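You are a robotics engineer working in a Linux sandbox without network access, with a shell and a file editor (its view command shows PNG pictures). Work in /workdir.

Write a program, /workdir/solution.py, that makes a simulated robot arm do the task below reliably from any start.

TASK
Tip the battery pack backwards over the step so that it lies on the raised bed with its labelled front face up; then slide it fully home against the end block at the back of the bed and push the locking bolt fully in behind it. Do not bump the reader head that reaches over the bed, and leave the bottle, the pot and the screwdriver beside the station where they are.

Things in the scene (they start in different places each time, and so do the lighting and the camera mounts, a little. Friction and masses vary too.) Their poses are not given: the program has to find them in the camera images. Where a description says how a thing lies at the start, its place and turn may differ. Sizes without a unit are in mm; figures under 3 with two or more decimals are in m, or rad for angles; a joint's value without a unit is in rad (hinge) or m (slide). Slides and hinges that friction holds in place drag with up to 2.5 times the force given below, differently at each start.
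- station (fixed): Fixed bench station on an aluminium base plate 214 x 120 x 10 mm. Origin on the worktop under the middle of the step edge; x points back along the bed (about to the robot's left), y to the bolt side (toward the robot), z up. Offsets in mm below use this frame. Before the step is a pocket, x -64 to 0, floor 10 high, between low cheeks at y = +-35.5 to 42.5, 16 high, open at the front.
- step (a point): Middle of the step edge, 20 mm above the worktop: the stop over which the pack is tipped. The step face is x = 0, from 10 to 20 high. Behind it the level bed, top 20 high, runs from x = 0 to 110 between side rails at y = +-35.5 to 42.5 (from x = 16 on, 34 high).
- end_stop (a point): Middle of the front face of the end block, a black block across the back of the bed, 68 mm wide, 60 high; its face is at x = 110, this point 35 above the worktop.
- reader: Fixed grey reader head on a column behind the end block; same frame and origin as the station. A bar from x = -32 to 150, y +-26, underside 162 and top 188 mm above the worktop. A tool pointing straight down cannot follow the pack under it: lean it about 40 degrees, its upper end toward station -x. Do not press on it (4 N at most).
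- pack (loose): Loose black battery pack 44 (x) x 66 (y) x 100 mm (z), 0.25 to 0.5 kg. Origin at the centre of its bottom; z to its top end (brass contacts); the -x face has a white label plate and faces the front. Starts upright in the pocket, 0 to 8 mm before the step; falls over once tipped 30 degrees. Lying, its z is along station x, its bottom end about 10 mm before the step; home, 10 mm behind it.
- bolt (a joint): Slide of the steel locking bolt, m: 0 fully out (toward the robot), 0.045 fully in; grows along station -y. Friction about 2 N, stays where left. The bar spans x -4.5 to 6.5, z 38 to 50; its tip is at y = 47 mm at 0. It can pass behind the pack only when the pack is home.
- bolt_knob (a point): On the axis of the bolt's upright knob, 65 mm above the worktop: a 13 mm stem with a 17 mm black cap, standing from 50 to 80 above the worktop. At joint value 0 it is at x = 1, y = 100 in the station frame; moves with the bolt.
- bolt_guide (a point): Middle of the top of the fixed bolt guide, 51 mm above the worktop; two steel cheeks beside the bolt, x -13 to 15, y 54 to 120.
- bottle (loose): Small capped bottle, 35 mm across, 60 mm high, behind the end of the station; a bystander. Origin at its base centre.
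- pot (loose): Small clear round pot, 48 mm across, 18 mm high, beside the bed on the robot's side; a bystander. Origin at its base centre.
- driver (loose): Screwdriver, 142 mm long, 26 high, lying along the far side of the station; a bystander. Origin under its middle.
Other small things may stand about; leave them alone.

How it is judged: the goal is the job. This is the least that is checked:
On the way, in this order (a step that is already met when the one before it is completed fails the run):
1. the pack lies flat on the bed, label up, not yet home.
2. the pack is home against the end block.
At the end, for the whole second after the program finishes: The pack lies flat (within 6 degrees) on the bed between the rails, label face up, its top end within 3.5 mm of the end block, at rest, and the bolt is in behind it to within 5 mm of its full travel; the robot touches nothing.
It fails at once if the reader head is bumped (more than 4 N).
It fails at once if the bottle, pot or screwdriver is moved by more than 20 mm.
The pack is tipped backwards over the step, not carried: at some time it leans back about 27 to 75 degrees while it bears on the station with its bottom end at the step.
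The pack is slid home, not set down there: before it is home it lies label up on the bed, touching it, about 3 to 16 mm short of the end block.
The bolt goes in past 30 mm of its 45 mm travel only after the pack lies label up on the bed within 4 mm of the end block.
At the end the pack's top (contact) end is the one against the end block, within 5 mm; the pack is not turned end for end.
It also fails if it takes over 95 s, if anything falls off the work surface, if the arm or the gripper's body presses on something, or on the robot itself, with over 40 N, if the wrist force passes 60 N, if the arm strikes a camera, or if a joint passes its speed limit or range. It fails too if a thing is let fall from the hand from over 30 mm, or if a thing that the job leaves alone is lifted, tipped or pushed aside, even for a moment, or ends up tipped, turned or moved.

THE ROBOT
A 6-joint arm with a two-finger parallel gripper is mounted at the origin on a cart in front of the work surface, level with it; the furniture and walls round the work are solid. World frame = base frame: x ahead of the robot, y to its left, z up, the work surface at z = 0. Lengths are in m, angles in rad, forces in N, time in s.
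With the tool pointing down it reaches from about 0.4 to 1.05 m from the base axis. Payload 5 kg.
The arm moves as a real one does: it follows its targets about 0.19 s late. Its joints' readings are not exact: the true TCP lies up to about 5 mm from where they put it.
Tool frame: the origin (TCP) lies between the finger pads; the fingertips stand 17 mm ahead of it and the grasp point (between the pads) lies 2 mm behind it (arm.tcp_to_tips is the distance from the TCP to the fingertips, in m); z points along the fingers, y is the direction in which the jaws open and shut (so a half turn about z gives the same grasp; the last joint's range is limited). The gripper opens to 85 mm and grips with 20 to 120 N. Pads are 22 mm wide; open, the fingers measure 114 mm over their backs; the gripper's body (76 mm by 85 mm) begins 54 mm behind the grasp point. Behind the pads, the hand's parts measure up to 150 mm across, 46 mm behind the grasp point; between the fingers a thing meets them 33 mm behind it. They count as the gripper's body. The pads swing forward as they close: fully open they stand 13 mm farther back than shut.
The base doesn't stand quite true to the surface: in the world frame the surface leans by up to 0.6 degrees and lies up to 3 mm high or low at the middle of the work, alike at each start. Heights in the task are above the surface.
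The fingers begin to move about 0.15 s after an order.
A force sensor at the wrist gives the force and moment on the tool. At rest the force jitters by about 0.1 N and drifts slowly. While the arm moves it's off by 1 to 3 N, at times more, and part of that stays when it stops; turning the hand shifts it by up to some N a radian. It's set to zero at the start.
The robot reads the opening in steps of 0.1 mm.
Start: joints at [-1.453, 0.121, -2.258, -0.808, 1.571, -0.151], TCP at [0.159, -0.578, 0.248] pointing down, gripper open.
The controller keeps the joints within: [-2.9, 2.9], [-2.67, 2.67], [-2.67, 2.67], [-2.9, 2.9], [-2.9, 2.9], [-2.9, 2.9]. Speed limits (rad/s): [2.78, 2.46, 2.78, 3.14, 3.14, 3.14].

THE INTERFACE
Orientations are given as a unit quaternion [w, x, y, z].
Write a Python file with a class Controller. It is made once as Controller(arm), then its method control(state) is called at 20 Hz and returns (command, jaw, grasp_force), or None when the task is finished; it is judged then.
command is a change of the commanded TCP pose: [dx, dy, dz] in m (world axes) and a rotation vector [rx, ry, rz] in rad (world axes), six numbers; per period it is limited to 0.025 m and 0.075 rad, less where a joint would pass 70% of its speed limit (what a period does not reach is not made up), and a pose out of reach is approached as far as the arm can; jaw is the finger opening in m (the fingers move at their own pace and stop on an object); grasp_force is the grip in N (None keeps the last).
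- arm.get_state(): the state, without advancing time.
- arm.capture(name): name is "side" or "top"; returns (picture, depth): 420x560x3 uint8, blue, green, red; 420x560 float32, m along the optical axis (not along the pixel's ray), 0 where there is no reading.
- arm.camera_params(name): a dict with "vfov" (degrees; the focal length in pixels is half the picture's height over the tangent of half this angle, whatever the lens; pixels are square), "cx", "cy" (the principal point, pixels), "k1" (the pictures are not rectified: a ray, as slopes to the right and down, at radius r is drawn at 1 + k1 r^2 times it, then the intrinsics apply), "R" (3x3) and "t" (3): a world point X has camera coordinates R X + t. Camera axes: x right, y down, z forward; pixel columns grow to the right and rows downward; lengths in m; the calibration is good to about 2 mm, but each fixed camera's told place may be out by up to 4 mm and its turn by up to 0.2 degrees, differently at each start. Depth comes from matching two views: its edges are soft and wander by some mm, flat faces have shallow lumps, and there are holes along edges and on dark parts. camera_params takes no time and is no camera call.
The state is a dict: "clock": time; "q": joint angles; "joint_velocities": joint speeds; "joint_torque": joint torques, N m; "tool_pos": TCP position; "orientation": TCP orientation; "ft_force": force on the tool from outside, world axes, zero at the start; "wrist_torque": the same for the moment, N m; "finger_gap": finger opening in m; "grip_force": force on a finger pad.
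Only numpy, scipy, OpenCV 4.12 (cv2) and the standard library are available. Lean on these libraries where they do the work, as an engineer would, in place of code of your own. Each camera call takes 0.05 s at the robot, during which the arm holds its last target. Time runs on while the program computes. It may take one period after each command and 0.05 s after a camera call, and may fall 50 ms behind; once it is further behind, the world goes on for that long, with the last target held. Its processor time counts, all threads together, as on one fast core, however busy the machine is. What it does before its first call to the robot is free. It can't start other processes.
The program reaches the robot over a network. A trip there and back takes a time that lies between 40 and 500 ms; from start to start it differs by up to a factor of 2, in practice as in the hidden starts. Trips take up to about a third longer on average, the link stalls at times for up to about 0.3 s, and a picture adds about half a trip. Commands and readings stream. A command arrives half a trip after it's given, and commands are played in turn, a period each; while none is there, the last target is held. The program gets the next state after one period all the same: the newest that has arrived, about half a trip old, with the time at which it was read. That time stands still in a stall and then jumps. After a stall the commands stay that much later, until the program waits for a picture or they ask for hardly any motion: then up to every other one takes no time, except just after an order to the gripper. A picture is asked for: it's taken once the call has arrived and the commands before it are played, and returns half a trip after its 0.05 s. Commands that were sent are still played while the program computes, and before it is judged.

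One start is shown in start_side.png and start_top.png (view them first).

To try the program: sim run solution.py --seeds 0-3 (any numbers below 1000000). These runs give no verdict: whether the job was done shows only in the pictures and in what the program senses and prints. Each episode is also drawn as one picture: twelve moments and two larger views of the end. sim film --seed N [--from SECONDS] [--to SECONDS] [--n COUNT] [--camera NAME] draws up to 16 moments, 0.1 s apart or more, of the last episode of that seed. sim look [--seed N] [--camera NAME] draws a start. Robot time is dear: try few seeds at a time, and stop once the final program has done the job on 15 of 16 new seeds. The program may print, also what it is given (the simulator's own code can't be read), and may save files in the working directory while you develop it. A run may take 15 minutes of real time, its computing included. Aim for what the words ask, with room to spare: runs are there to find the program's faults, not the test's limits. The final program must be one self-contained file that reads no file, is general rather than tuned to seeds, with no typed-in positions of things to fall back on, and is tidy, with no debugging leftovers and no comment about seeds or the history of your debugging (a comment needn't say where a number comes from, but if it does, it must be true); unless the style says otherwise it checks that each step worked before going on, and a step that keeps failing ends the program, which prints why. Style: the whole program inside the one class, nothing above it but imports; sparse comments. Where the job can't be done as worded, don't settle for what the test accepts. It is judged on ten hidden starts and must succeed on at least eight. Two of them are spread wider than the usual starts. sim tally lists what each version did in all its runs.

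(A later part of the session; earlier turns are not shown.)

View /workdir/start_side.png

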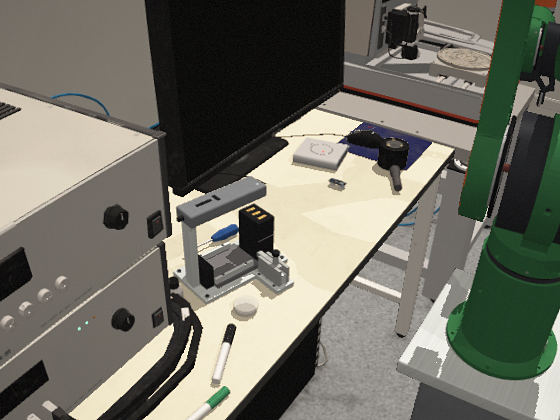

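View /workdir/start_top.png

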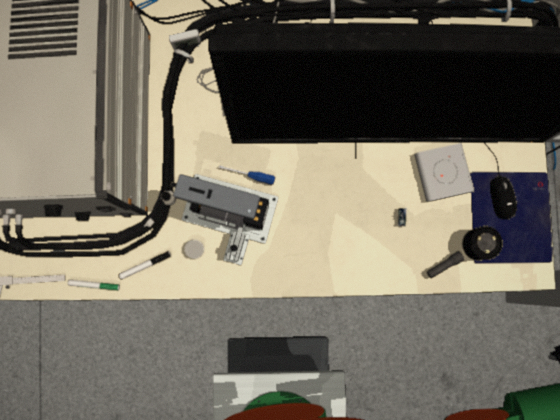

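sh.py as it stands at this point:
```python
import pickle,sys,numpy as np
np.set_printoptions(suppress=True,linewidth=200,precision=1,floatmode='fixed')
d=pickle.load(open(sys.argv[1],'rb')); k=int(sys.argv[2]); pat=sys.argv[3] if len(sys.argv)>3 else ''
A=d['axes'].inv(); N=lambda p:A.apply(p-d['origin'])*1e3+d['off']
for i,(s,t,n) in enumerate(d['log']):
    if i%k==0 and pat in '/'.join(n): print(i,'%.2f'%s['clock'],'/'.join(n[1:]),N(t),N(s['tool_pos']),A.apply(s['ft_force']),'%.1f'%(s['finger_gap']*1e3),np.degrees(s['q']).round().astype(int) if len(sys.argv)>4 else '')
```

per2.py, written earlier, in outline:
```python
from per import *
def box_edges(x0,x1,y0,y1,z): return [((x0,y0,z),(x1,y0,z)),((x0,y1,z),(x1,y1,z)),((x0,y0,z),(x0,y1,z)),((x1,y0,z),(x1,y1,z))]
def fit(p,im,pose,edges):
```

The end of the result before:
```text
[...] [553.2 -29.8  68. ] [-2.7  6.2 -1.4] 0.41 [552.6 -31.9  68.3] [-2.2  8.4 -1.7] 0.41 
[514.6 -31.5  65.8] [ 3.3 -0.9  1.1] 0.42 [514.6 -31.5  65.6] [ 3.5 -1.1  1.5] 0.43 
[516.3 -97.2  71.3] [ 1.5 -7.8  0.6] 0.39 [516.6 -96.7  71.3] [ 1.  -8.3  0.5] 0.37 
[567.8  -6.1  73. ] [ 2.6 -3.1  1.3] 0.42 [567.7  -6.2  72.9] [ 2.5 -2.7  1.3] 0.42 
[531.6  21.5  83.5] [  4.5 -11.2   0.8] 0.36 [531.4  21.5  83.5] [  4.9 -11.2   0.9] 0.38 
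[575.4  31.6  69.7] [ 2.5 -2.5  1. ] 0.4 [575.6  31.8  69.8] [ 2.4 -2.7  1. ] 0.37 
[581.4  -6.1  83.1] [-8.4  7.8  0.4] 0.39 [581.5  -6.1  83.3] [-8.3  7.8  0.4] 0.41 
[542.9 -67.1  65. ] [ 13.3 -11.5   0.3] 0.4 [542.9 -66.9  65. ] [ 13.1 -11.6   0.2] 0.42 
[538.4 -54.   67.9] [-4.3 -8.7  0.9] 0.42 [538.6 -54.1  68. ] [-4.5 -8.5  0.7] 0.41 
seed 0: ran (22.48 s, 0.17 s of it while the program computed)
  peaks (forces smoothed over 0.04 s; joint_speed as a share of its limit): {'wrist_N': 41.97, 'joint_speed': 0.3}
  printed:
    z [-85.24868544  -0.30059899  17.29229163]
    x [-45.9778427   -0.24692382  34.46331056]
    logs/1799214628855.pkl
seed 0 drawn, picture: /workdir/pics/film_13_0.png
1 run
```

```bash
cd /workdir; f=$(ls logs/*|tail -1); python3 sh.py $f 10 "" q; python3 sh.py $f 1 | awk '$1>=195' | grep -v "^$" | awk '{print}' | sed -n '25,75p;150,240p'
```

View /workdir/pics/film_13_0.png

```text
0 0.00 approach/glide [-583.0  119.1  244.8] [-583.6  119.2  244.9] [0.0 0.0 0.0] 85.3 [ -83    7 -129  -46   90   -9]
10 1.60 approach/glide [-517.2  101.8  238.2] [-583.4  119.3  244.7] [ 0.2  0.3 -0.1] 80.9 [ -83    7 -129  -46   90   -9]
20 2.04 approach/glide [-373.0   63.9  223.8] [-539.5  106.9  241.2] [ 0.1 -0.5 -0.1] 20.2 [ -80    4 -129  -39   91   -2]
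30 2.54 approach/glide [-220.9   23.9  208.6] [-408.0   72.4  228.1] [-1.0  1.1  0.7] 20.0 [ -72   -1 -129  -21  100   16]
40 3.04 approach/glide [-135.2    1.4  200.1] [-266.1   33.6  216.2] [-0.5 -0.4  1.9] 20.0 [ -63   -1 -130  -13  115   34]
50 3.54 approach/move/glide [-121.0   -0.0  157.7] [-153.9    5.8  203.6] [-0.2 -1.5 -0.2] 20.0 [ -55    1 -133  -15  129   47]
60 4.08 approach/move/glide [-100.8   -0.0   63.4] [-128.0   -2.7  183.6] [-0.8 -1.5  2.4] 20.0 [ -53    5 -135  -22  133   51]
70 4.53 approach/settle [-100.0   -0.0   59.6] [-106.7    0.2   86.5] [ 0.6 -1.0 -0.1] 20.0 [ -51   22 -139  -43  134   54]
80 5.03 approach/settle [-100.0   -0.0   59.6] [-101.3   -1.8   62.9] [-0.5 -1.1  1.1] 20.0 [ -50   27 -139  -50  134   54]
90 5.58 approach/settle [-100.0   -0.0   59.6] [-100.3   -0.1   60.0] [-0.4 -1.1  0.7] 20.0 [ -50   28 -139  -50  134   54]
100 6.07 find_worktop/move/glide [-88.8  -0.0  34.7] [-100.2   -0.1   60.0] [-0.5 -1.1  1.3] 20.0 [ -50   28 -139  -50  134   54]
110 6.59 find_worktop/touch/settle [-85.0  -0.0  26.4] [-91.7  -0.2  41.2] [-0.7 -0.9  0.6] 20.0 [ -49   32 -139  -55  134   55]
120 7.08 find_worktop/touch/settle [-85.0  -0.0  26.4] [-85.6  -0.7  28.1] [-0.5 -1.0  1.3] 20.0 [ -49   35 -139  -59  135   56]
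130 7.59 find_worktop/touch/settle [-85.0  -0.0  26.4] [-85.3  -0.1  26.9] [-0.3 -1.1  1.0] 20.0 [ -48   35 -139  -59  135   56]
140 8.09 find_worktop/touch [-85.0  -0.0  24.6] [-85.3  -0.2  26.9] [-0.0 -1.0  1.1] 20.0 [ -48   35 -139  -59  135   56]
150 8.58 find_worktop/touch [-85.0  -0.0  23.1] [-85.3  -0.2  25.5] [-0.1 -0.9  0.9] 20.0 [ -48   36 -139  -59  135   56]
160 9.03 find_worktop/touch [-85.0  -0.0  22.2] [-85.3  -0.4  24.7] [-0.6 -1.1  1.5] 20.0 [ -48   36 -139  -59  135   56]
170 9.59 find_worktop/touch [-85.0  -0.0  20.1] [-85.2  -0.1  22.6] [-0.4 -1.1  1.2] 20.0 [ -48   36 -139  -60  135   56]
180 10.07 find_worktop/touch [-85.0  -0.0  17.9] [-85.2   0.0  20.3] [-0.7 -0.7  1.4] 20.0 [ -48   37 -138  -60  135   56]
190 10.57 find_worktop/touch [-85.0  -0.0  16.7] [-85.3  -0.2  19.1] [-0.6 -0.8  1.3] 20.0 [ -48   37 -138  -60  135   56]
200 11.07 find_worktop/touch [-85.0  -0.0  15.5] [-85.4  -0.4  17.9] [-0.4 -0.7  0.9] 20.0 [ -48   37 -138  -60  135   56]
210 11.57 seat_pack/move/glide [-80.7  -0.0  34.0] [-85.2  -0.5  16.6] [-7.7 14.4 27.5] 20.0 [ -48   37 -138  -61  135   56]
220 12.09 seat_pack/touch/settle [-62.0   0.0  34.0] [-84.9  -2.8  36.2] [-0.5 -1.4  1.7] 20.0 [ -48   34 -139  -58  135   56]
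230 12.59 seat_pack/touch/settle [-62.0   0.0  34.0] [-61.8   1.2  32.7] [-0.2 -0.6  0.9] 20.0 [ -46   36 -140  -62  136   59]
240 13.03 seat_pack/touch/settle [-62.0   0.0  34.0] [-62.4  -0.5  35.0] [-0.4 -1.1  0.9] 20.0 [ -46   35 -140  -62  136   59]
250 13.57 seat_pack/touch [-60.5   0.0  34.0] [-62.2  -0.2  34.5] [-0.6 -1.0  0.9] 20.0 [ -46   35 -140  -62  136   59]
260 14.07 seat_pack/touch [-59.9   0.0  34.0] [-62.2  -0.6  34.7] [-0.3 -0.6  1.1] 20.0 [ -46   35 -140  -63  136   59]
270 14.59 seat_pack/touch [-58.0   0.0  34.0] [-60.3  -0.2  34.5] [-0.3 -0.8  0.8] 20.0 [ -46   36 -140  -63  136   60]
280 15.08 seat_pack/touch [-56.1   0.0  34.0] [-58.3  -0.1  34.4] [-0.3 -0.6  1.1] 20.0 [ -46   36 -140  -63  136   60]
290 15.58 seat_pack/touch [-54.4   0.0  34.0] [-56.7  -0.1  34.4] [-0.6 -1.1  1.0] 20.0 [ -46   36 -140  -64  136   60]
300 16.09 seat_pack/touch [-52.8   0.0  34.0] [-55.0  -0.2  34.5] [-0.3 -1.0  1.2] 20.0 [ -45   36 -140  -64  136   60]
310 16.58 seat_pack/touch [-51.3   0.0  34.0] [-53.5  -0.2  34.5] [-0.4 -0.9  1.1] 20.0 [ -45   36 -140  -64  136   61]
320 17.08 seat_pack/touch [-49.6   0.0  34.0] [-51.8  -0.2  34.5] [-0.4 -1.1  1.3] 20.0 [ -45   36 -140  -65  136   61]
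330 17.59 seat_pack/touch [-47.9   0.0  34.0] [-50.1  -0.2  34.5] [-0.5 -0.9  0.8] 20.0 [ -45   36 -140  -65  136   61]
340 18.01 seat_pack/touch [-46.4   0.0  34.0] [-48.7  -0.2  34.5] [-0.6 -0.9  1.2] 20.0 [ -45   37 -140  -65  136   61]
350 18.59 seat_pack/touch [-44.6   0.0  34.0] [-46.8  -0.2  34.5] [-1.3 -0.9  1.6] 20.0 [ -44   37 -140  -66  136   61]
360 19.10 tip_pack/move/glide [-48.0   0.0  34.0] [-45.8  -0.3  34.5] [-19.6   5.8   6.8] 20.0 [ -44   37 -141  -66  136   62]
370 19.57 tip_pack/settle [-60.0  -0.0  34.0] [-46.1   0.1  34.1] [-8.1 -6.6  8.0] 20.0 [ -44   37 -141  -66  136   62]
380 20.09 tip_pack/settle [-60.0  -0.0  34.0] [-60.1  -0.6  35.1] [-0.2 -1.1  1.1] 20.0 [ -46   35 -140  -63  136   60]
390 20.59 tip_pack/settle [-60.0  -0.0  34.0] [-60.1  -0.1  34.4] [-0.3 -1.5  1.1] 20.0 [ -46   36 -140  -63  136   60]
219 12.04 seat_pack/touch/settle [-62.0   0.0  34.0] [-85.4  -1.6  32.6] [-0.9 -0.7  1.1] 20.0 
220 12.09 seat_pack/touch/settle [-62.0   0.0  34.0] [-84.9  -2.8  36.2] [-0.5 -1.4  1.7] 20.0 
221 12.14 seat_pack/touch/settle [-62.0   0.0  34.0] [-83.1  -3.5  38.1] [-1.1 -1.4  1.3] 20.0 
222 12.19 seat_pack/touch/settle [-62.0   0.0  34.0] [-79.8  -3.8  38.6] [-1.2 -1.4  1.6] 20.0 
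223 12.24 seat_pack/touch/settle [-62.0   0.0  34.0] [-75.3  -3.2  37.8] [-0.3 -1.2  1.4] 20.0 
224 12.28 seat_pack/touch/settle [-62.0   0.0  34.0] [-71.3  -1.9  36.2] [-0.1 -1.2  1.0] 20.0 
225 12.33 seat_pack/touch/settle [-62.0   0.0  34.0] [-66.9   0.2  33.9] [ 0.5 -1.0  1.6] 20.0 
226 12.38 seat_pack/touch/settle [-62.0   0.0  34.0] [-64.1   1.7  32.1] [ 0.2 -0.5  0.1] 20.0 
227 12.43 seat_pack/touch/settle [-62.0   0.0  34.0] [-62.1   2.8  30.9] [ 0.4 -0.4  0.1] 20.0 
228 12.47 seat_pack/touch/settle [-62.0   0.0  34.0] [-61.4   2.8  30.7] [ 0.0 -0.5  1.0] 20.0 
229 12.54 seat_pack/touch/settle [-62.0   0.0  34.0] [-61.5   1.9  31.7] [-0.2 -1.0  1.1] 20.0 
230 12.59 seat_pack/touch/settle [-62.0   0.0  34.0] [-61.8   1.2  32.7] [-0.2 -0.6  0.9] 20.0 
231 12.63 seat_pack/touch/settle [-62.0   0.0  34.0] [-62.0   0.6  33.5] [-0.3 -0.6  1.5] 20.0 
232 12.68 seat_pack/touch/settle [-62.0   0.0  34.0] [-62.2   0.1  34.3] [-0.6 -1.0  0.9] 20.0 
233 12.73 seat_pack/touch/settle [-62.0   0.0  34.0] [-62.3  -0.3  34.8] [-0.6 -0.8  1.1] 20.0 
234 12.78 seat_pack/touch/settle [-62.0   0.0  34.0] [-62.4  -0.4  35.0] [-0.3 -0.9  1.3] 20.0 
235 12.82 seat_pack/touch/settle [-62.0   0.0  34.0] [-62.4  -0.5  35.0] [-0.3 -0.9  0.7] 20.0 
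236 12.82 seat_pack/touch/settle [-62.0   0.0  34.0] [-62.4  -0.5  35.0] [-0.3 -0.9  0.7] 20.0 
237 12.86 seat_pack/touch/settle [-62.0   0.0  34.0] [-62.4  -0.4  35.0] [-0.3 -0.9  0.8] 20.0 
238 12.91 seat_pack/touch/settle [-62.0   0.0  34.0] [-62.4  -0.5  35.0] [-0.4 -1.0  1.0] 20.0 
239 12.97 seat_pack/touch/settle [-62.0   0.0  34.0] [-62.4  -0.5  35.0] [-0.1 -0.9  0.9] 20.0 
240 13.03 seat_pack/touch/settle [-62.0   0.0  34.0] [-62.4  -0.5  35.0] [-0.4 -1.1  0.9] 20.0 
241 13.14 seat_pack/touch/settle [-62.0   0.0  34.0] [-62.3  -0.4  34.9] [-0.2 -1.2  1.1] 20.0 
242 13.17 seat_pack/touch/settle [-62.0   0.0  34.0] [-62.3  -0.4  34.8] [-0.1 -0.8  1.2] 20.0 
243 13.22 seat_pack/touch/settle [-62.0   0.0  34.0] [-62.3  -0.3  34.7] [-0.4 -0.9  1.1] 20.0 
244 13.27 seat_pack/touch/settle [-62.0   0.0  34.0] [-62.3  -0.2  34.6] [-0.3 -0.9  0.9] 20.0 
245 13.32 seat_pack/touch/settle [-62.0   0.0  34.0] [-62.2  -0.2  34.5] [-0.6 -0.9  0.8] 20.0 
246 13.38 seat_pack/touch [-61.7   0.0  34.0] [-62.2  -0.2  34.5] [-0.4 -1.1  0.9] 20.0 
247 13.43 seat_pack/touch [-61.4  -0.0  34.0] [-62.2  -0.1  34.5] [-0.5 -0.9  1.0] 20.0 
248 13.47 seat_pack/touch [-61.1   0.0  34.0] [-62.2  -0.1  34.5] [-0.7 -0.9  0.9] 20.0 
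249 13.53 seat_pack/touch [-60.8   0.0  34.0] [-62.2  -0.2  34.5] [-0.6 -1.1  1.2] 20.0 
250 13.57 seat_pack/touch [-60.5   0.0  34.0] [-62.2  -0.2  34.5] [-0.6 -1.0  0.9] 20.0 
251 13.62 seat_pack/touch [-60.2   0.0  34.0] [-62.2  -0.2  34.5] [-0.6 -0.9  1.0] 20.0 
252 13.70 seat_pack/touch [-60.0   0.0  34.0] [-62.2  -0.2  34.5] [-0.3 -1.0  1.0] 20.0 
253 13.74 seat_pack/touch [-60.0   0.0  34.0] [-62.2  -0.1  34.5] [-0.4 -1.0  1.1] 20.0 
254 13.79 seat_pack/touch [-60.0   0.0  34.0] [-62.2  -0.1  34.5] [-0.5 -0.7  0.9] 20.0 
255 13.84 seat_pack/touch [-60.0   0.0  34.0] [-62.2  -0.2  34.5] [-0.5 -0.9  0.9] 20.0 
256 13.89 seat_pack/touch [-60.0   0.0  34.0] [-62.3  -0.2  34.5] [-0.3 -0.9  0.8] 20.0 
257 13.94 seat_pack/touch [-60.0   0.0  34.0] [-62.3  -0.3  34.6] [-0.5 -0.5  1.1] 20.0 
258 13.97 seat_pack/touch [-60.0   0.0  34.0] [-62.3  -0.4  34.6] [-0.7 -0.6  1.3] 20.0 
259 14.02 seat_pack/touch [-60.0   0.0  34.0] [-62.3  -0.5  34.7] [-0.5 -0.8  1.3] 20.0 
260 14.07 seat_pack/touch [-59.9   0.0  34.0] [-62.2  -0.6  34.7] [-0.3 -0.6  1.1] 20.0 
261 14.14 seat_pack/touch [-59.6  -0.0  34.0] [-61.8  -0.7  34.6] [-0.3 -0.9  0.8] 20.0 
262 14.19 seat_pack/touch [-59.3  -0.0  34.0] [-61.4  -0.7  34.6] [-0.6 -0.9  1.2] 20.0 
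263 14.24 seat_pack/touch [-59.0  -0.0  34.0] [-61.0  -0.5  34.5] [-0.4 -0.8  1.2] 20.0 
264 14.29 seat_pack/touch [-58.7   0.0  34.0] [-60.7  -0.3  34.4] [-0.1 -0.8  1.0] 20.0 
265 14.34 seat_pack/touch [-58.4   0.0  34.0] [-60.5  -0.2  34.4] [-0.6 -0.7  1.0] 20.0 
266 14.39 seat_pack/touch [-58.1   0.0  34.0] [-60.4  -0.1  34.4] [-0.5 -0.8  1.0] 20.0 
267 14.43 seat_pack/touch [-58.1   0.0  34.0] [-60.3  -0.1  34.4] [-0.5 -0.9  0.9] 20.0 
268 14.44 seat_pack/touch [-58.1  -0.0  34.0] [-60.3  -0.1  34.4] [-0.4 -1.0  1.0] 20.0 
269 14.49 seat_pack/touch [-58.1   0.0  34.0] [-60.3  -0.2  34.4] [-0.4 -1.0  1.0] 20.0 
344 18.27 seat_pack/touch [-45.6   0.0  34.0] [-47.9  -0.2  34.5] [-1.0 -0.7  0.7] 20.0 
345 18.33 seat_pack/touch [-45.4   0.0  34.0] [-47.6  -0.2  34.5] [-1.3 -1.3  0.7] 20.0 
346 18.38 seat_pack/touch [-45.2   0.0  34.0] [-47.5  -0.2  34.5] [-1.0 -0.8  1.0] 20.0 
347 18.38 seat_pack/touch [-45.2   0.0  34.0] [-47.5  -0.2  34.5] [-1.0 -0.8  1.0] 20.0 
348 18.49 seat_pack/touch [-44.9  -0.0  34.0] [-47.0  -0.2  34.5] [-1.2 -1.1  1.3] 20.0 
349 18.54 seat_pack/touch [-44.7   0.0  34.0] [-46.9  -0.2  34.5] [-1.3 -1.1  1.5] 20.0 
350 18.59 seat_pack/touch [-44.6   0.0  34.0] [-46.8  -0.2  34.5] [-1.3 -0.9  1.6] 20.0 
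351 18.64 seat_pack/touch [-44.5   0.0  34.0] [-46.7  -0.2  34.5] [-1.4 -0.7  1.3] 20.0 
352 18.68 seat_pack/touch [-44.4   0.0  34.0] [-46.6  -0.2  34.5] [-1.1 -1.0  0.9] 20.0 
353 18.73 seat_pack/touch [-44.3   0.0  34.0] [-46.5  -0.2  34.5] [-1.0 -0.8  0.7] 20.0 
354 18.77 seat_pack/touch [-44.1   0.0  34.0] [-46.3  -0.2  34.5] [-1.9 -0.5  0.7] 20.0 
355 18.79 seat_pack/touch [-44.1  -0.0  34.0] [-46.3  -0.2  34.5] [-2.2 -0.6  0.9] 20.0 
356 18.84 seat_pack/touch [-43.9   0.0  34.0] [-46.2  -0.2  34.5] [-4.3  0.4  1.2] 20.0 
357 18.89 seat_pack/touch [-43.8  -0.0  34.0] [-46.1  -0.2  34.5] [-7.2  1.1  2.5] 20.0 
358 18.92 seat_pack/touch [-43.8   0.0  34.0] [-46.0  -0.2  34.5] [-8.7  1.9  2.7] 20.0 
359 18.97 seat_pack/touch [-46.7   0.0  34.0] [-46.0  -0.2  34.5] [-11.9   3.4   3.9] 20.0 
360 19.10 tip_pack/move/glide [-48.0   0.0  34.0] [-45.8  -0.3  34.5] [-19.6   5.8   6.8] 20.0 
361 19.12 tip_pack/move/glide [-51.3  -0.0  34.0] [-45.8  -0.3  34.5] [-20.0   6.1   7.2] 20.0 
362 19.17 tip_pack/move/glide [-55.4  -0.0  34.0] [-45.8  -0.4  34.5] [-20.8   6.5   7.4] 20.0 
363 19.22 tip_pack/move/glide [-58.7  -0.0  34.0] [-45.8  -0.4  34.5] [-21.9   7.3   7.7] 20.0 
364 19.24 tip_pack/move/glide [-60.0  -0.0  34.0] [-45.8  -0.4  34.5] [-22.7   7.9   8.0] 20.0 
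365 19.29 tip_pack/settle [-60.0  -0.0  34.0] [-45.7  -0.4  34.5] [-24.6   7.9   8.2] 20.0 
366 19.34 tip_pack/settle [-60.0  -0.0  34.0] [-45.7  -0.5  34.5] [-26.1   8.6   8.7] 20.0 
367 19.43 tip_pack/settle [-60.0  -0.0  34.0] [-45.6  -0.5  34.5] [-28.9   9.4  10.0] 20.0 
368 19.47 tip_pack/settle [-60.0  -0.0  34.0] [-45.7  -0.5  34.5] [-28.8   8.9  10.5] 20.0 
369 19.52 tip_pack/settle [-60.0  -0.0  34.0] [-45.8  -0.3  34.3] [-24.4   1.5  12.0] 20.0 
370 19.57 tip_pack/settle [-60.0  -0.0  34.0] [-46.1   0.1  34.1] [-8.1 -6.6  8.0] 20.0 
371 19.64 tip_pack/settle [-60.0  -0.0  34.0] [-47.4   1.8  33.0] [ 0.6 -0.4  1.0] 20.0 
372 19.69 tip_pack/settle [-60.0  -0.0  34.0] [-49.7   2.7  32.4] [-0.3 -0.8  0.4] 20.0 
373 19.74 tip_pack/settle [-60.0  -0.0  34.0] [-52.8   2.5  32.6] [-0.7 -0.2  0.7] 20.0 
374 19.79 tip_pack/settle [-60.0  -0.0  34.0] [-55.8   1.3  33.7] [-0.6 -0.4  0.8] 20.0 
375 19.81 tip_pack/settle [-60.0  -0.0  34.0] [-56.7   0.8  34.1] [-0.7 -1.2  0.7] 20.0 
376 19.83 tip_pack/settle [-60.0  -0.0  34.0] [-57.9   0.0  34.7] [-1.0 -0.8  0.7] 20.0 
377 19.88 tip_pack/settle [-60.0  -0.0  34.0] [-59.5  -1.1  35.7] [-0.9 -0.8  1.2] 20.0 
378 19.98 tip_pack/settle [-60.0  -0.0  34.0] [-60.3  -1.2  35.7] [-0.7 -1.0  1.0] 20.0 
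379 20.02 tip_pack/settle [-60.0  -0.0  34.0] [-60.2  -0.9  35.4] [-0.2 -0.7  1.2] 20.0 
380 20.09 tip_pack/settle [-60.0  -0.0  34.0] [-60.1  -0.6  35.1] [-0.2 -1.1  1.1] 20.0 
381 20.14 tip_pack/settle [-60.0  -0.0  34.0] [-60.1  -0.4  34.8] [-0.6 -0.9  1.2] 20.0 
382 20.15 tip_pack/settle [-60.0  -0.0  34.0] [-60.1  -0.4  34.8] [-0.4 -1.3  1.3] 20.0 
383 20.20 tip_pack/settle [-60.0  -0.0  34.0] [-60.0  -0.2  34.6] [-0.4 -1.2  1.2] 20.0 
384 20.25 tip_pack/settle [-60.0  -0.0  34.0] [-60.0  -0.1  34.5] [-0.3 -0.9  1.0] 20.0 
385 20.33 tip_pack/settle [-60.0  -0.0  34.0] [-60.0  -0.1  34.4] [-0.2 -0.9  1.2] 20.0 
386 20.38 tip_pack/settle [-60.0  -0.0  34.0] [-60.0  -0.0  34.4] [-0.3 -1.0  1.1] 20.0 
387 20.43 tip_pack/settle [-60.0  -0.0  34.0] [-60.0  -0.1  34.4] [-0.4 -1.2  1.0] 20.0 
388 20.48 tip_pack/settle [-60.0  -0.0  34.0] [-60.0  -0.0  34.4] [-0.3 -1.0  1.0] 20.0 
389 20.54 tip_pack/settle [-60.0  -0.0  34.0] [-60.1  -0.0  34.4] [-0.4 -1.1  1.3] 20.0 
390 20.59 tip_pack/settle [-60.0  -0.0  34.0] [-60.1  -0.1  34.4] [-0.3 -1.5  1.1] 20.0 
391 20.61 tip_pack/settle [-60.0  -0.0  34.0] [-60.2  -0.1  34.4] [-0.3 -1.1  1.1] 20.0 
392 20.66 tip_pack/settle [-60.0  -0.0  34.0] [-60.2  -0.1  34.4] [-0.3 -1.0  0.9] 20.0 
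393 20.71 tip_pack/settle [-60.0  -0.0  34.0] [-60.2  -0.1  34.4] [-0.1 -1.0  0.9] 20.0 
394 20.80 tip_pack/settle [-60.0  -0.0  34.0] [-60.2  -0.1  34.4] [-0.3 -1.3  1.0] 20.0 
395 20.83  [-60.0  -0.0  34.0] [-60.2  -0.0  34.4] [-0.4 -1.1  1.5] 20.0
```

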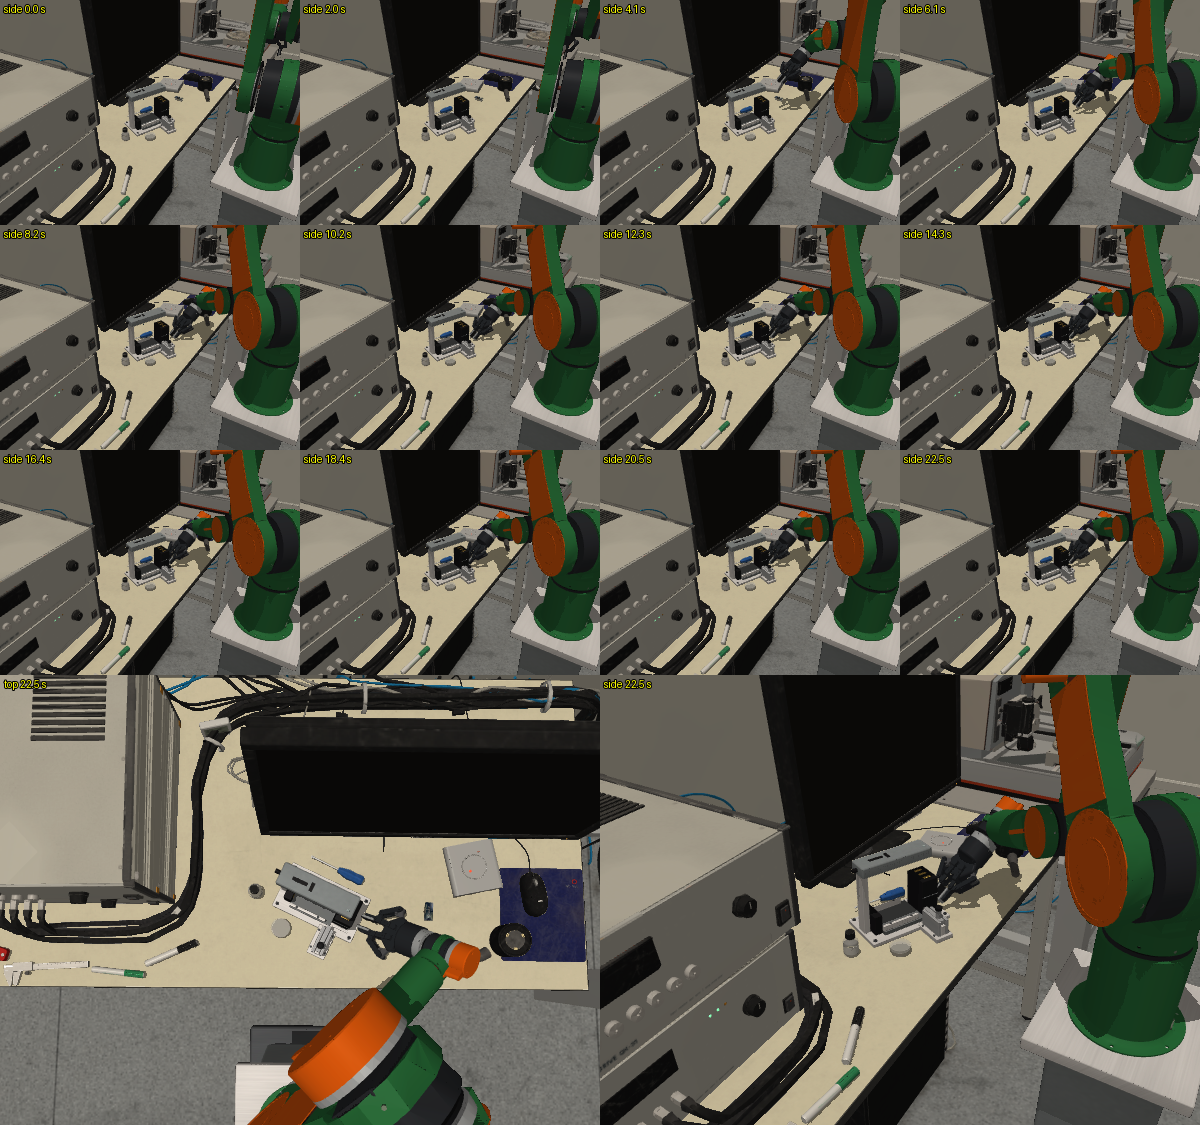

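```bash
cd /workdir; cat > kin.py <<'E'
import pickle,glob,numpy as np
from scipy.optimize import least_squares
from scipy.spatial.transform import Rotation as R
np.set_printoptions(suppress=True,precision=3,linewidth=200)
def fk(q,p,sg):
    d1,a2,a3,d4,d5,d6=p
    T=R.from_euler('z',q[0]); x=np.array([0,0,d1]); 
    r=T*R.from_euler('y',q[1]); x=x+r.apply([0,0,a2]); r=r*R.from_euler('y',-q[2]); x=x+r.apply([0,0,a3]); r=r*R.from_euler('y',q[3])
    x=x+r.apply([0,d4,0]); r=r*R.from_euler('y',np.pi/2)*R.from_euler('x',sg[0]*(q[4]-np.pi/2)); 
    x=x+(T*R.from_euler('y',q[1]-q[2]+q[3])).apply([0,0,d5])+r.apply([0,0,d6])
    r=r*R.from_euler('z',sg[1]*q[5])
    return x,r
d=pickle.load(open(sorted(glob.glob('logs/*'))[0],'rb')); S=[l[0] for l in d['log'][::4]]
best=None
for sg in((1,1),(1,-1),(-1,1),(-1,-1)):
    o=[fk(s['q'],np.ones(6),sg)[1].inv()*R.from_quat(s['orientation'],scalar_first=True) for s in S]; o=R.concatenate(o)
    f=least_squares(lambda p:np.concatenate([fk(s['q'],p,sg)[0]-s['tool_pos'] for s in S]),[.2,.6,.6,.1,.1,.3])
    e=(o*o.mean().inv()).magnitude().max();print(sg,f.x,abs(f.fun).max(),e)
    if best is None or e<best[0]: best=(e,sg,f.x,o.mean())
_,sg,p,o=best
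def ik(x,r):
    def res(q):
        a,b=fk(q,p,sg); return np.r_[a-x,.3*(b*o*r.inv()).as_rotvec()]
    f=least_squares(res,S[-1]['q']); return np.degrees(f.x).round(),abs(f.fun).max().round(4)
for pos,yaw in(((.51,-.1),65),((.51,-.03),66),((.53,.03),83),((.51,.04),62),((.49,.06),55),((.49,.06),95),((.6,-.12),95)):
  print(pos,yaw)
  A=R.from_euler('z',yaw,degrees=True)
  for nm,nose,L in(('home',(10,0,48),50),('bolt',(18,130,75),50),('bolt',(18,130,75),60),('bolt',(18,130,75),40),('bolt',(12,130,65),0)):
    H=R.from_euler('y',180-L,degrees=True); x=np.r_[pos,0]+A.apply(np.array(nose)-H.apply([-11,0,17]))/1e3
    print('  ',nm,L,*ik(x,A*H))
E
python3 kin.py
cat > avg.py <<'E'
from per2 import *
M=[]
for f in sorted(glob.glob('data/p_*.pkl')):
    d=pickle.load(open(f,'rb')); X=cloud(d['top_p'],d['top'][0][1]); p0=coarse(X)[0][2]; p0[2]=0
    pose=fit(d['top_p'],d['top'][0][0],p0,E['top']+[((-32,26,162),(130,26,162))])[0]
    g=np.mgrid[-.04:.04:.0002,-.05:.17:.0002]
    uv=proj(d['top_p'],W(pose,np.dstack([g[1],g[0],g[0]*0+.188]))).astype(np.float32); M.append(cv2.remap(d['top'][0][0],uv,None,cv2.INTER_CUBIC))
m=np.mean(M,0).astype(np.uint8)
for k in range(-40,170,10):
    cv2.line(m,(int((k+50)/.2),0),(int((k+50)/.2),700),(0,0,255) if k%50 else (255,0,0),1);cv2.line(m,(0,int((k+40)/.2)),(1700,int((k+40)/.2)),(0,0,255) if k else (255,0,0),1)
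cv2.imwrite('h.png',m)
E
python3 avg.py
```

View /workdir/h.png

```text
(1, 1) [ 0.131  0.289  0.321  0.146  0.241 -0.127] 0.10141072943109514 1.4503422680456042
(1, -1) [ 0.131  0.289  0.321  0.146  0.241 -0.127] 0.10141072943109514 2.4621489447643112
(-1, 1) [0.349 0.416 0.413 0.09  0.258 0.215] 2.498001805406602e-16 9.993100010193292e-16
(-1, -1) [0.349 0.416 0.413 0.09  0.258 0.215] 2.498001805406602e-16 2.198883334995106
(0.51, -0.1) 65
   home 50 [ -41.   37. -142.  -71.  137.   66.] 0.0
   bolt 50 [ -45.   26. -162.  -75.  136.   60.] 0.0
   bolt 60 [ -48.   20. -158.  -53.  143.   49.] 0.0
   bolt 40 [ -41.   31. -163.  -91.  128.   69.] 0.0
   bolt 0 [ -20.   33. -161. -104.   90.   95.] 0.0
(0.51, -0.03) 66
   home 50 [ -34.   44. -146.  -88.  139.   74.] 0.0
   bolt 50 [ -37.   47. -165. -107.  138.   71.] 0.0
   bolt 60 [ -40.   37. -164.  -85.  146.   60.] 0.0
   bolt 40 [ -32.   50. -165. -118.  130.   79.] 0.0
   bolt 0 [ -10.   33. -161. -105.   90.  104.] 0.0
(0.53, 0.03) 83
   home 50 [ -26.   35. -139.  -63.  137.   62.] 0.0
   bolt 50 [ -30.   20. -158.  -63.  135.   56.] 0.0
   bolt 60 [ -33.   17. -154.  -43.  141.   45.] 0.0
   bolt 40 [ -27.   25. -160.  -79.  127.   65.] 0.0
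   bolt 0 [  -6.   32. -160. -102.   90.   91.] 0.0
(0.51, 0.04) 62
   home 50 [ -27.   61. -146. -119.  140.   92.] 0.0
   bolt 50 [ -25.   84. -158. -155.  140.   95.] 0.0
   bolt 60 [ -29.   88. -157. -153.  150.   89.] 0.0
   bolt 40 [ -20.   76. -159. -153.  129.  101.] 0.0
   bolt 0 [   2.   32. -159. -101.   90.  120.] 0.0
(0.49, 0.06) 55
   home 50 [ -25.   76. -145. -142.  139.  105.] 0.0
   bolt 50 [ -19.   98. -150. -176.  137.  115.] 0.0
   bolt 60 [ -23.  104. -144. -178.  148.  113.] 0.0
   bolt 40 [ -13.   90. -154. -171.  127.  117.] 0.0
   bolt 0 [   7.   32. -159. -101.   90.  132.] 0.0
(0.49, 0.06) 95
   home 50 [ -23.   28. -139.  -48.  133.   51.] 0.0
   bolt 50 [ -31.    8. -156.  -40.  129.   42.] 0.0
   bolt 60 [ -33.   10. -150.  -23.  133.   32.] 0.0
   bolt 40 [ -27.   10. -161.  -57.  123.   51.] 0.0
   bolt 0 [  -7.   38. -165. -113.   90.   78.] 0.0
(0.6, -0.12) 95
   home 50 [ -33.   36. -111.  -20.  127.   39.] 0.0
   bolt 50 [ -41.   21. -127.  -18.  122.   32.] 0.0
   bolt 60 [ -42.   26. -120.   -4.  126.   25.] 0.0
   bolt 40 [ -39.   19. -134.  -33.  118.   39.] 0.0
   bolt 0 [ -26.   30. -148.  -88.   90.   59.] 0.0
```

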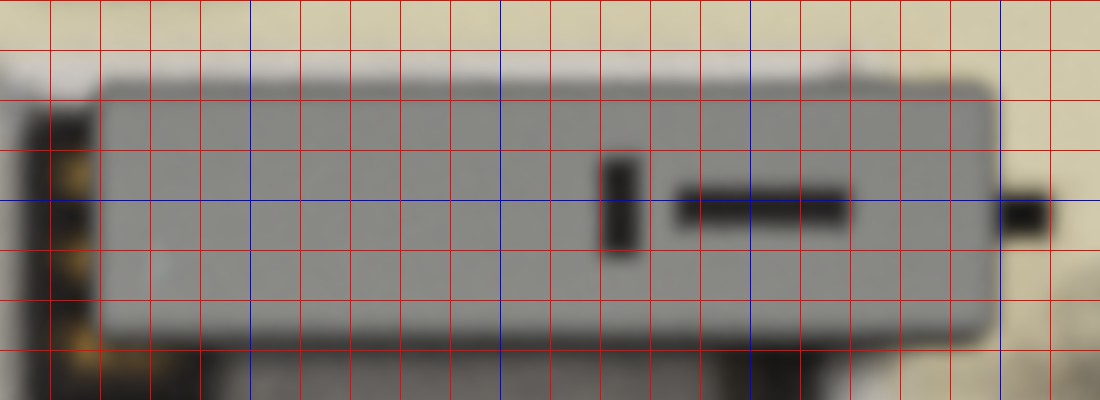

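```bash
cd /workdir; cat > reach.py <<'E'
import numpy as np, itertools
from scipy.spatial.transform import Rotation as R
np.set_printoptions(suppress=True,precision=0,linewidth=200)
def ik(x,t):
    w=x-.215*t; r=np.sqrt(w[0]**2+w[1]**2-.09**2); q1=np.arctan2(w[1],w[0])-np.arctan2(.09,r)
    e=np.array([np.cos(q1),np.sin(q1),0]); tr,tz=t@e,t[2]; h=np.hypot(tr,tz); n=np.array([-tz,tr])/h
    a=np.array([r,w[2]])-.258*n; D=np.hypot(a[0],a[1]-.349)
    q3=-np.arccos((D*D-.416**2-.413**2)/(2*.416*.413))
    q2=np.arctan2(a[0],a[1]-.349)-np.arctan2(.413*np.sin(-q3),.416+.413*np.cos(q3))
    q4=np.arctan2(n[0],n[1])-q2+q3
    return np.degrees(q2),np.degrees(q3),np.degrees(q4),a[0]*1e3,a[1]*1e3
def cases(k): return [(.546+k*a*.036,-.035+k*b*.068,76+k*c*12) for a,b,c in itertools.product((-1,1),(-1,0,1),(-1,0,1))]
def ev(tip,L,psi,k):
    o=[]
    for x,y,yaw in cases(k):
        A=R.from_euler('z',yaw,degrees=True); t=R.from_euler('yz',[180-L,psi],degrees=True).apply([0,0,1])
        o.append(ik(np.array([x,y,0])+A.apply(np.array(tip)-17*t)/1e3,A.apply(t)))
    o=np.array(o); return np.array([o[:,0].max(),o[:,1].min(),o[:,2].min(),o[:,3].min()])
if __name__=='__main__':
  for nm,tip in(('z',(-95,0,8)),('hi',(-110,0,120)),('tip',(-10,0,75)),('home',(3,0,40)),('b86',(6,86,70)),('b100',(6,100,70)),('b126',(6,126,70))):
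    print(nm)
    for L in(30,40,50,60,70):
        print('  L',L,*[f'psi{p}:{ev(tip,L,p,1)}{ev(tip,L,p,1.4)}' for p in(0,15,30,45)])
E
python3 reach.py
```

```text
z
  L 30 psi0:[  51. -150. -107.  179.][  60. -152. -123.  138.] psi15:[  41. -147.  -86.  215.][  46. -152. -100.  171.] psi30:[  37. -144.  -68.  251.][  40. -149.  -80.  208.] psi45:[  38. -139.  -56.  286.][  41. -145.  -64.  244.]
  L 40 psi0:[  51. -149. -101.  180.][  63. -152. -122.  132.] psi15:[  40. -146.  -74.  230.][  45. -151.  -91.  180.] psi30:[  40. -140.  -53.  281.][  43. -146.  -65.  231.] psi45:[  41. -133.  -39.  326.][  44. -140.  -48.  280.]
  L 50 psi0:[  51. -149.  -91.  188.][  63. -152. -115.  132.] psi15:[  41. -143.  -59.  255.][  45. -150.  -76.  197.] psi30:[  44. -134.  -37.  319.][  48. -142.  -49.  264.] psi45:[  46. -126.  -23.  374.][  50. -134.  -31.  323.]
  L 60 psi0:[  50. -147.  -80.  207.][  63. -152. -106.  141.] psi15:[  46. -138.  -42.  293.][  51. -146.  -60.  229.] psi30:[  50. -127.  -20.  367.][  55. -136.  -30.  308.] psi45:[  53. -118.   -8.  427.][  57. -126.  -15.  374.]
  L 70 psi0:[  48. -143.  -60.  248.][  63. -151.  -96.  171.] psi15:[  53. -130.  -20.  347.][  58. -140.  -38.  279.] psi30:[  58. -118.   -2.  424.][  63. -127.  -11.  365.] psi45:[  61. -108.    8.  485.][  67. -117.    1.  432.]
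hi
  L 30 psi0:[  23. -155.  -76.  178.][  27. -161.  -91.  135.] psi15:[  24. -150.  -57.  214.][  27. -156.  -67.  169.] psi30:[  25. -144.  -43.  251.][  29. -151.  -50.  206.] psi45:[  26. -138.  -32.  285.][  30. -145.  -37.  241.]
  L 40 psi0:[  24. -155.  -73.  181.][  31. -162.  -89.  130.] psi15:[  27. -147.  -48.  232.][  31. -155.  -61.  179.] psi30:[  29. -139.  -30.  282.][  33. -147.  -39.  231.] psi45:[  31. -132.  -18.  327.][  35. -139.  -24.  278.]
  L 50 psi0:[  27. -153.  -67.  191.][  34. -161.  -88.  133.] psi15:[  31. -143.  -36.  259.][  36. -152.  -51.  200.] psi30:[  35. -133.  -17.  322.][  40. -141.  -26.  265.] psi45:[  37. -124.   -5.  375.][  42. -132.  -10.  323.]
  L 60 psi0:[  32. -150.  -55.  214.][  37. -160.  -84.  146.] psi15:[  37. -137.  -21.  298.][  43. -147.  -37.  233.] psi30:[  42. -125.   -2.  371.][  47. -135.  -11.  311.] psi45:[  45. -116.    9.  429.][  51. -124.    4.  375.]
  L 70 psi0:[  38. -144.  -34.  258.][  44. -155.  -70.  181.] psi15:[  45. -129.   -2.  353.][  51. -139.  -16.  286.] psi30:[  50. -117.   14.  428.][  57. -126.    7.  368.] psi45:[  54. -107.   22.  486.][  61. -116.   17.  433.]
tip
  L 30 psi0:[  40. -150. -102.  195.][  47. -152. -116.  168.] psi15:[  32. -148.  -80.  227.][  36. -151.  -93.  196.] psi30:[  28. -143.  -62.  263.][  31. -147.  -72.  230.] psi45:[  28. -138.  -48.  299.][  30. -142.  -55.  267.]
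  L 40 psi0:[  44. -151. -104.  187.][  54. -152. -123.  155.] psi15:[  33. -147.  -74.  231.][  38. -151.  -90.  194.] psi30:[  30. -140.  -50.  282.][  33. -146.  -62.  243.] psi45:[  32. -133.  -34.  332.][  34. -138.  -42.  294.]
  L 50 psi0:[  48. -150. -103.  182.][  60. -152. -126.  145.] psi15:[  33. -145.  -63.  243.][  40. -151.  -83.  197.] psi30:[  34. -136.  -36.  311.][  38. -143.  -49.  264.] psi45:[  37. -126.  -19.  373.][  40. -133.  -28.  329.]
  L 60 psi0:[  51. -150.  -97.  183.][  65. -151. -127.  138.] psi15:[  36. -142.  -50.  267.][  40. -149.  -72.  210.] psi30:[  40. -130.  -20.  352.][  44. -138.  -32.  298.] psi45:[  44. -118.   -4.  423.][  47. -126.  -12.  375.]
  L 70 psi0:[  52. -149.  -91.  196.][  71. -149. -125.  135.] psi15:[  42. -136.  -29.  312.][  47. -145.  -56.  243.] psi30:[  47. -121.   -1.  407.][  52. -130.  -12.  349.] psi45:[  52. -109.   12.  480.][  56. -117.    5.  432.]
home
  L 30 psi0:[  49. -147. -110.  199.][  56. -149. -122.  175.] psi15:[  40. -146.  -89.  230.][  44. -148. -102.  201.] psi30:[  34. -142.  -70.  266.][  38. -146.  -81.  235.] psi45:[  32. -137.  -55.  302.][  34. -141.  -63.  272.]
  L 40 psi0:[  54. -147. -112.  190.][  63. -149. -129.  161.] psi15:[  41. -145.  -83.  233.][  46. -148. -100.  198.] psi30:[  34. -139.  -59.  284.][  38. -144.  -71.  246.] psi45:[  35. -132.  -41.  334.][  37. -138.  -50.  297.]
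  L 50 psi0:[  57. -147. -112.  184.][  70. -149. -132.  150.] psi15:[  41. -144.  -73.  243.][  48. -148.  -94.  199.] psi30:[  37. -136.  -44.  311.][  40. -142.  -58.  265.] psi45:[  40. -126.  -26.  374.][  43. -133.  -35.  331.]
  L 60 psi0:[  60. -146. -107.  183.][  75. -148. -133.  142.] psi15:[  40. -141.  -58.  265.][  49. -147.  -82.  209.] psi30:[  43. -130.  -27.  350.][  46. -138.  -41.  297.] psi45:[  46. -119.  -10.  423.][  50. -126.  -18.  376.]
  L 70 psi0:[  62. -146. -101.  191.][  79. -147. -131.  137.] psi15:[  45. -136.  -38.  307.][  49. -144.  -66.  238.] psi30:[  50. -122.   -8.  405.][  54. -130.  -19.  347.] psi45:[  54. -109.    7.  480.][  58. -117.   -0.  433.]
b86
  L 30 psi0:[  52. -159. -125.  118.][  63. -161. -141.  100.] psi15:[  34. -158.  -98.  148.][  45. -160. -116.  125.] psi30:[  26. -154.  -75.  183.][  31. -157.  -89.  158.] psi45:[  22. -149.  -57.  220.][  25. -153.  -67.  194.]
  L 40 psi0:[  59. -160. -130.  106.][  73. -161. -150.   83.] psi15:[  35. -158.  -92.  148.][  49. -159. -116.  117.] psi30:[  25. -152.  -62.  199.][  31. -156.  -79.  164.] psi45:[  23. -145.  -43.  250.][  26. -150.  -54.  216.]
  L 50 psi0:[  63. -160. -130.   98.][  82. -161. -155.   70.] psi15:[  35. -157.  -80.  157.][  50. -159. -111.  115.] psi30:[  26. -148.  -47.  225.][  30. -155.  -65.  180.] psi45:[  28. -139.  -27.  289.][  32. -145.  -38.  247.]
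  L 60 psi0:[  64. -159. -123.   96.][  88. -161. -156.   59.] psi15:[  33. -154.  -65.  179.][  48. -159.  -97.  123.] psi30:[  32. -143.  -30.  264.][  36. -151.  -47.  210.] psi45:[  35. -132.  -12.  337.][  38. -139.  -21.  291.]
  L 70 psi0:[  64. -159. -114.  107.][  92. -160. -154.   52.] psi15:[  34. -149.  -43.  223.][  46. -157.  -81.  150.] psi30:[  39. -135.  -10.  319.][  43. -143.  -25.  260.] psi45:[  42. -123.    4.  394.][  46. -130.   -3.  347.]
b100
  L 30 psi0:[  55. -161. -130.  104.][  67. -163. -146.   88.] psi15:[  36. -159. -102.  134.][  48. -161. -120.  113.] psi30:[  25. -156.  -77.  170.][  31. -159.  -92.  145.] psi45:[  21. -151.  -58.  207.][  25. -155.  -69.  182.]
  L 40 psi0:[  62. -161. -135.   92.][  77. -163. -155.   71.] psi15:[  35. -160.  -95.  135.][  53. -161. -121.  104.] psi30:[  24. -154.  -64.  185.][  31. -158.  -82.  151.] psi45:[  22. -147.  -44.  236.][  25. -152.  -55.  202.]
  L 50 psi0:[  67. -161. -135.   84.][  86. -163. -160.   57.] psi15:[  35. -159.  -83.  143.][  53. -161. -116.  102.] psi30:[  25. -151.  -48.  211.][  30. -156.  -68.  166.] psi45:[  27. -141.  -28.  275.][  30. -147.  -39.  234.]
  L 60 psi0:[  67. -161. -128.   82.][  91. -163. -161.   46.] psi15:[  33. -156.  -67.  165.][  49. -161. -102.  109.] psi30:[  31. -145.  -31.  250.][  34. -153.  -49.  196.] psi45:[  34. -134.  -13.  323.][  37. -141.  -22.  277.]
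  L 70 psi0:[  65. -160. -117.   94.][  95. -162. -157.   38.] psi15:[  33. -151.  -44.  209.][  47. -159.  -85.  136.] psi30:[  38. -137.  -11.  305.][  42. -146.  -27.  246.] psi45:[  41. -125.    3.  380.][  45. -133.   -5.  333.]
b126
  L 30 psi0:[  62. -164. -140.   80.][  74. -166. -155.   67.] psi15:[  40. -162. -109.  109.][  55. -165. -130.   90.] psi30:[  25. -159.  -81.  145.][  33. -162.  -99.  122.] psi45:[  20. -155.  -61.  182.][  24. -158.  -73.  158.]
  L 40 psi0:[  70. -165. -145.   67.][  85. -166. -164.   48.] psi15:[  39. -163. -103.  109.][  60. -164. -132.   80.] psi30:[  23. -158.  -67.  160.][  31. -161.  -89.  126.] psi45:[  20. -151.  -46.  211.][  23. -155.  -59.  178.]
  L 50 psi0:[  75. -165. -145.   58.][  93. -166. -168.   33.] psi15:[  36. -162.  -89.  117.][  62. -163. -127.   77.] psi30:[  22. -154.  -50.  185.][  30. -160.  -73.  141.] psi45:[  25. -145.  -30.  249.][  28. -151.  -42.  208.]
  L 60 psi0:[  75. -164. -137.   56.][  99. -166. -169.   21.] psi15:[  33. -160.  -71.  140.][  56. -163. -113.   83.] psi30:[  28. -149.  -33.  224.][  32. -156.  -53.  169.] psi45:[  31. -138.  -14.  297.][  35. -145.  -25.  251.]
  L 70 psi0:[  69. -163. -123.   70.][ 102. -165. -165.   12.] psi15:[  31. -154.  -47.  184.][  50. -162.  -92.  109.] psi30:[  35. -141.  -13.  279.][  39. -149.  -31.  219.] psi45:[  38. -129.    1.  354.][  42. -136.   -7.  307.]
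```

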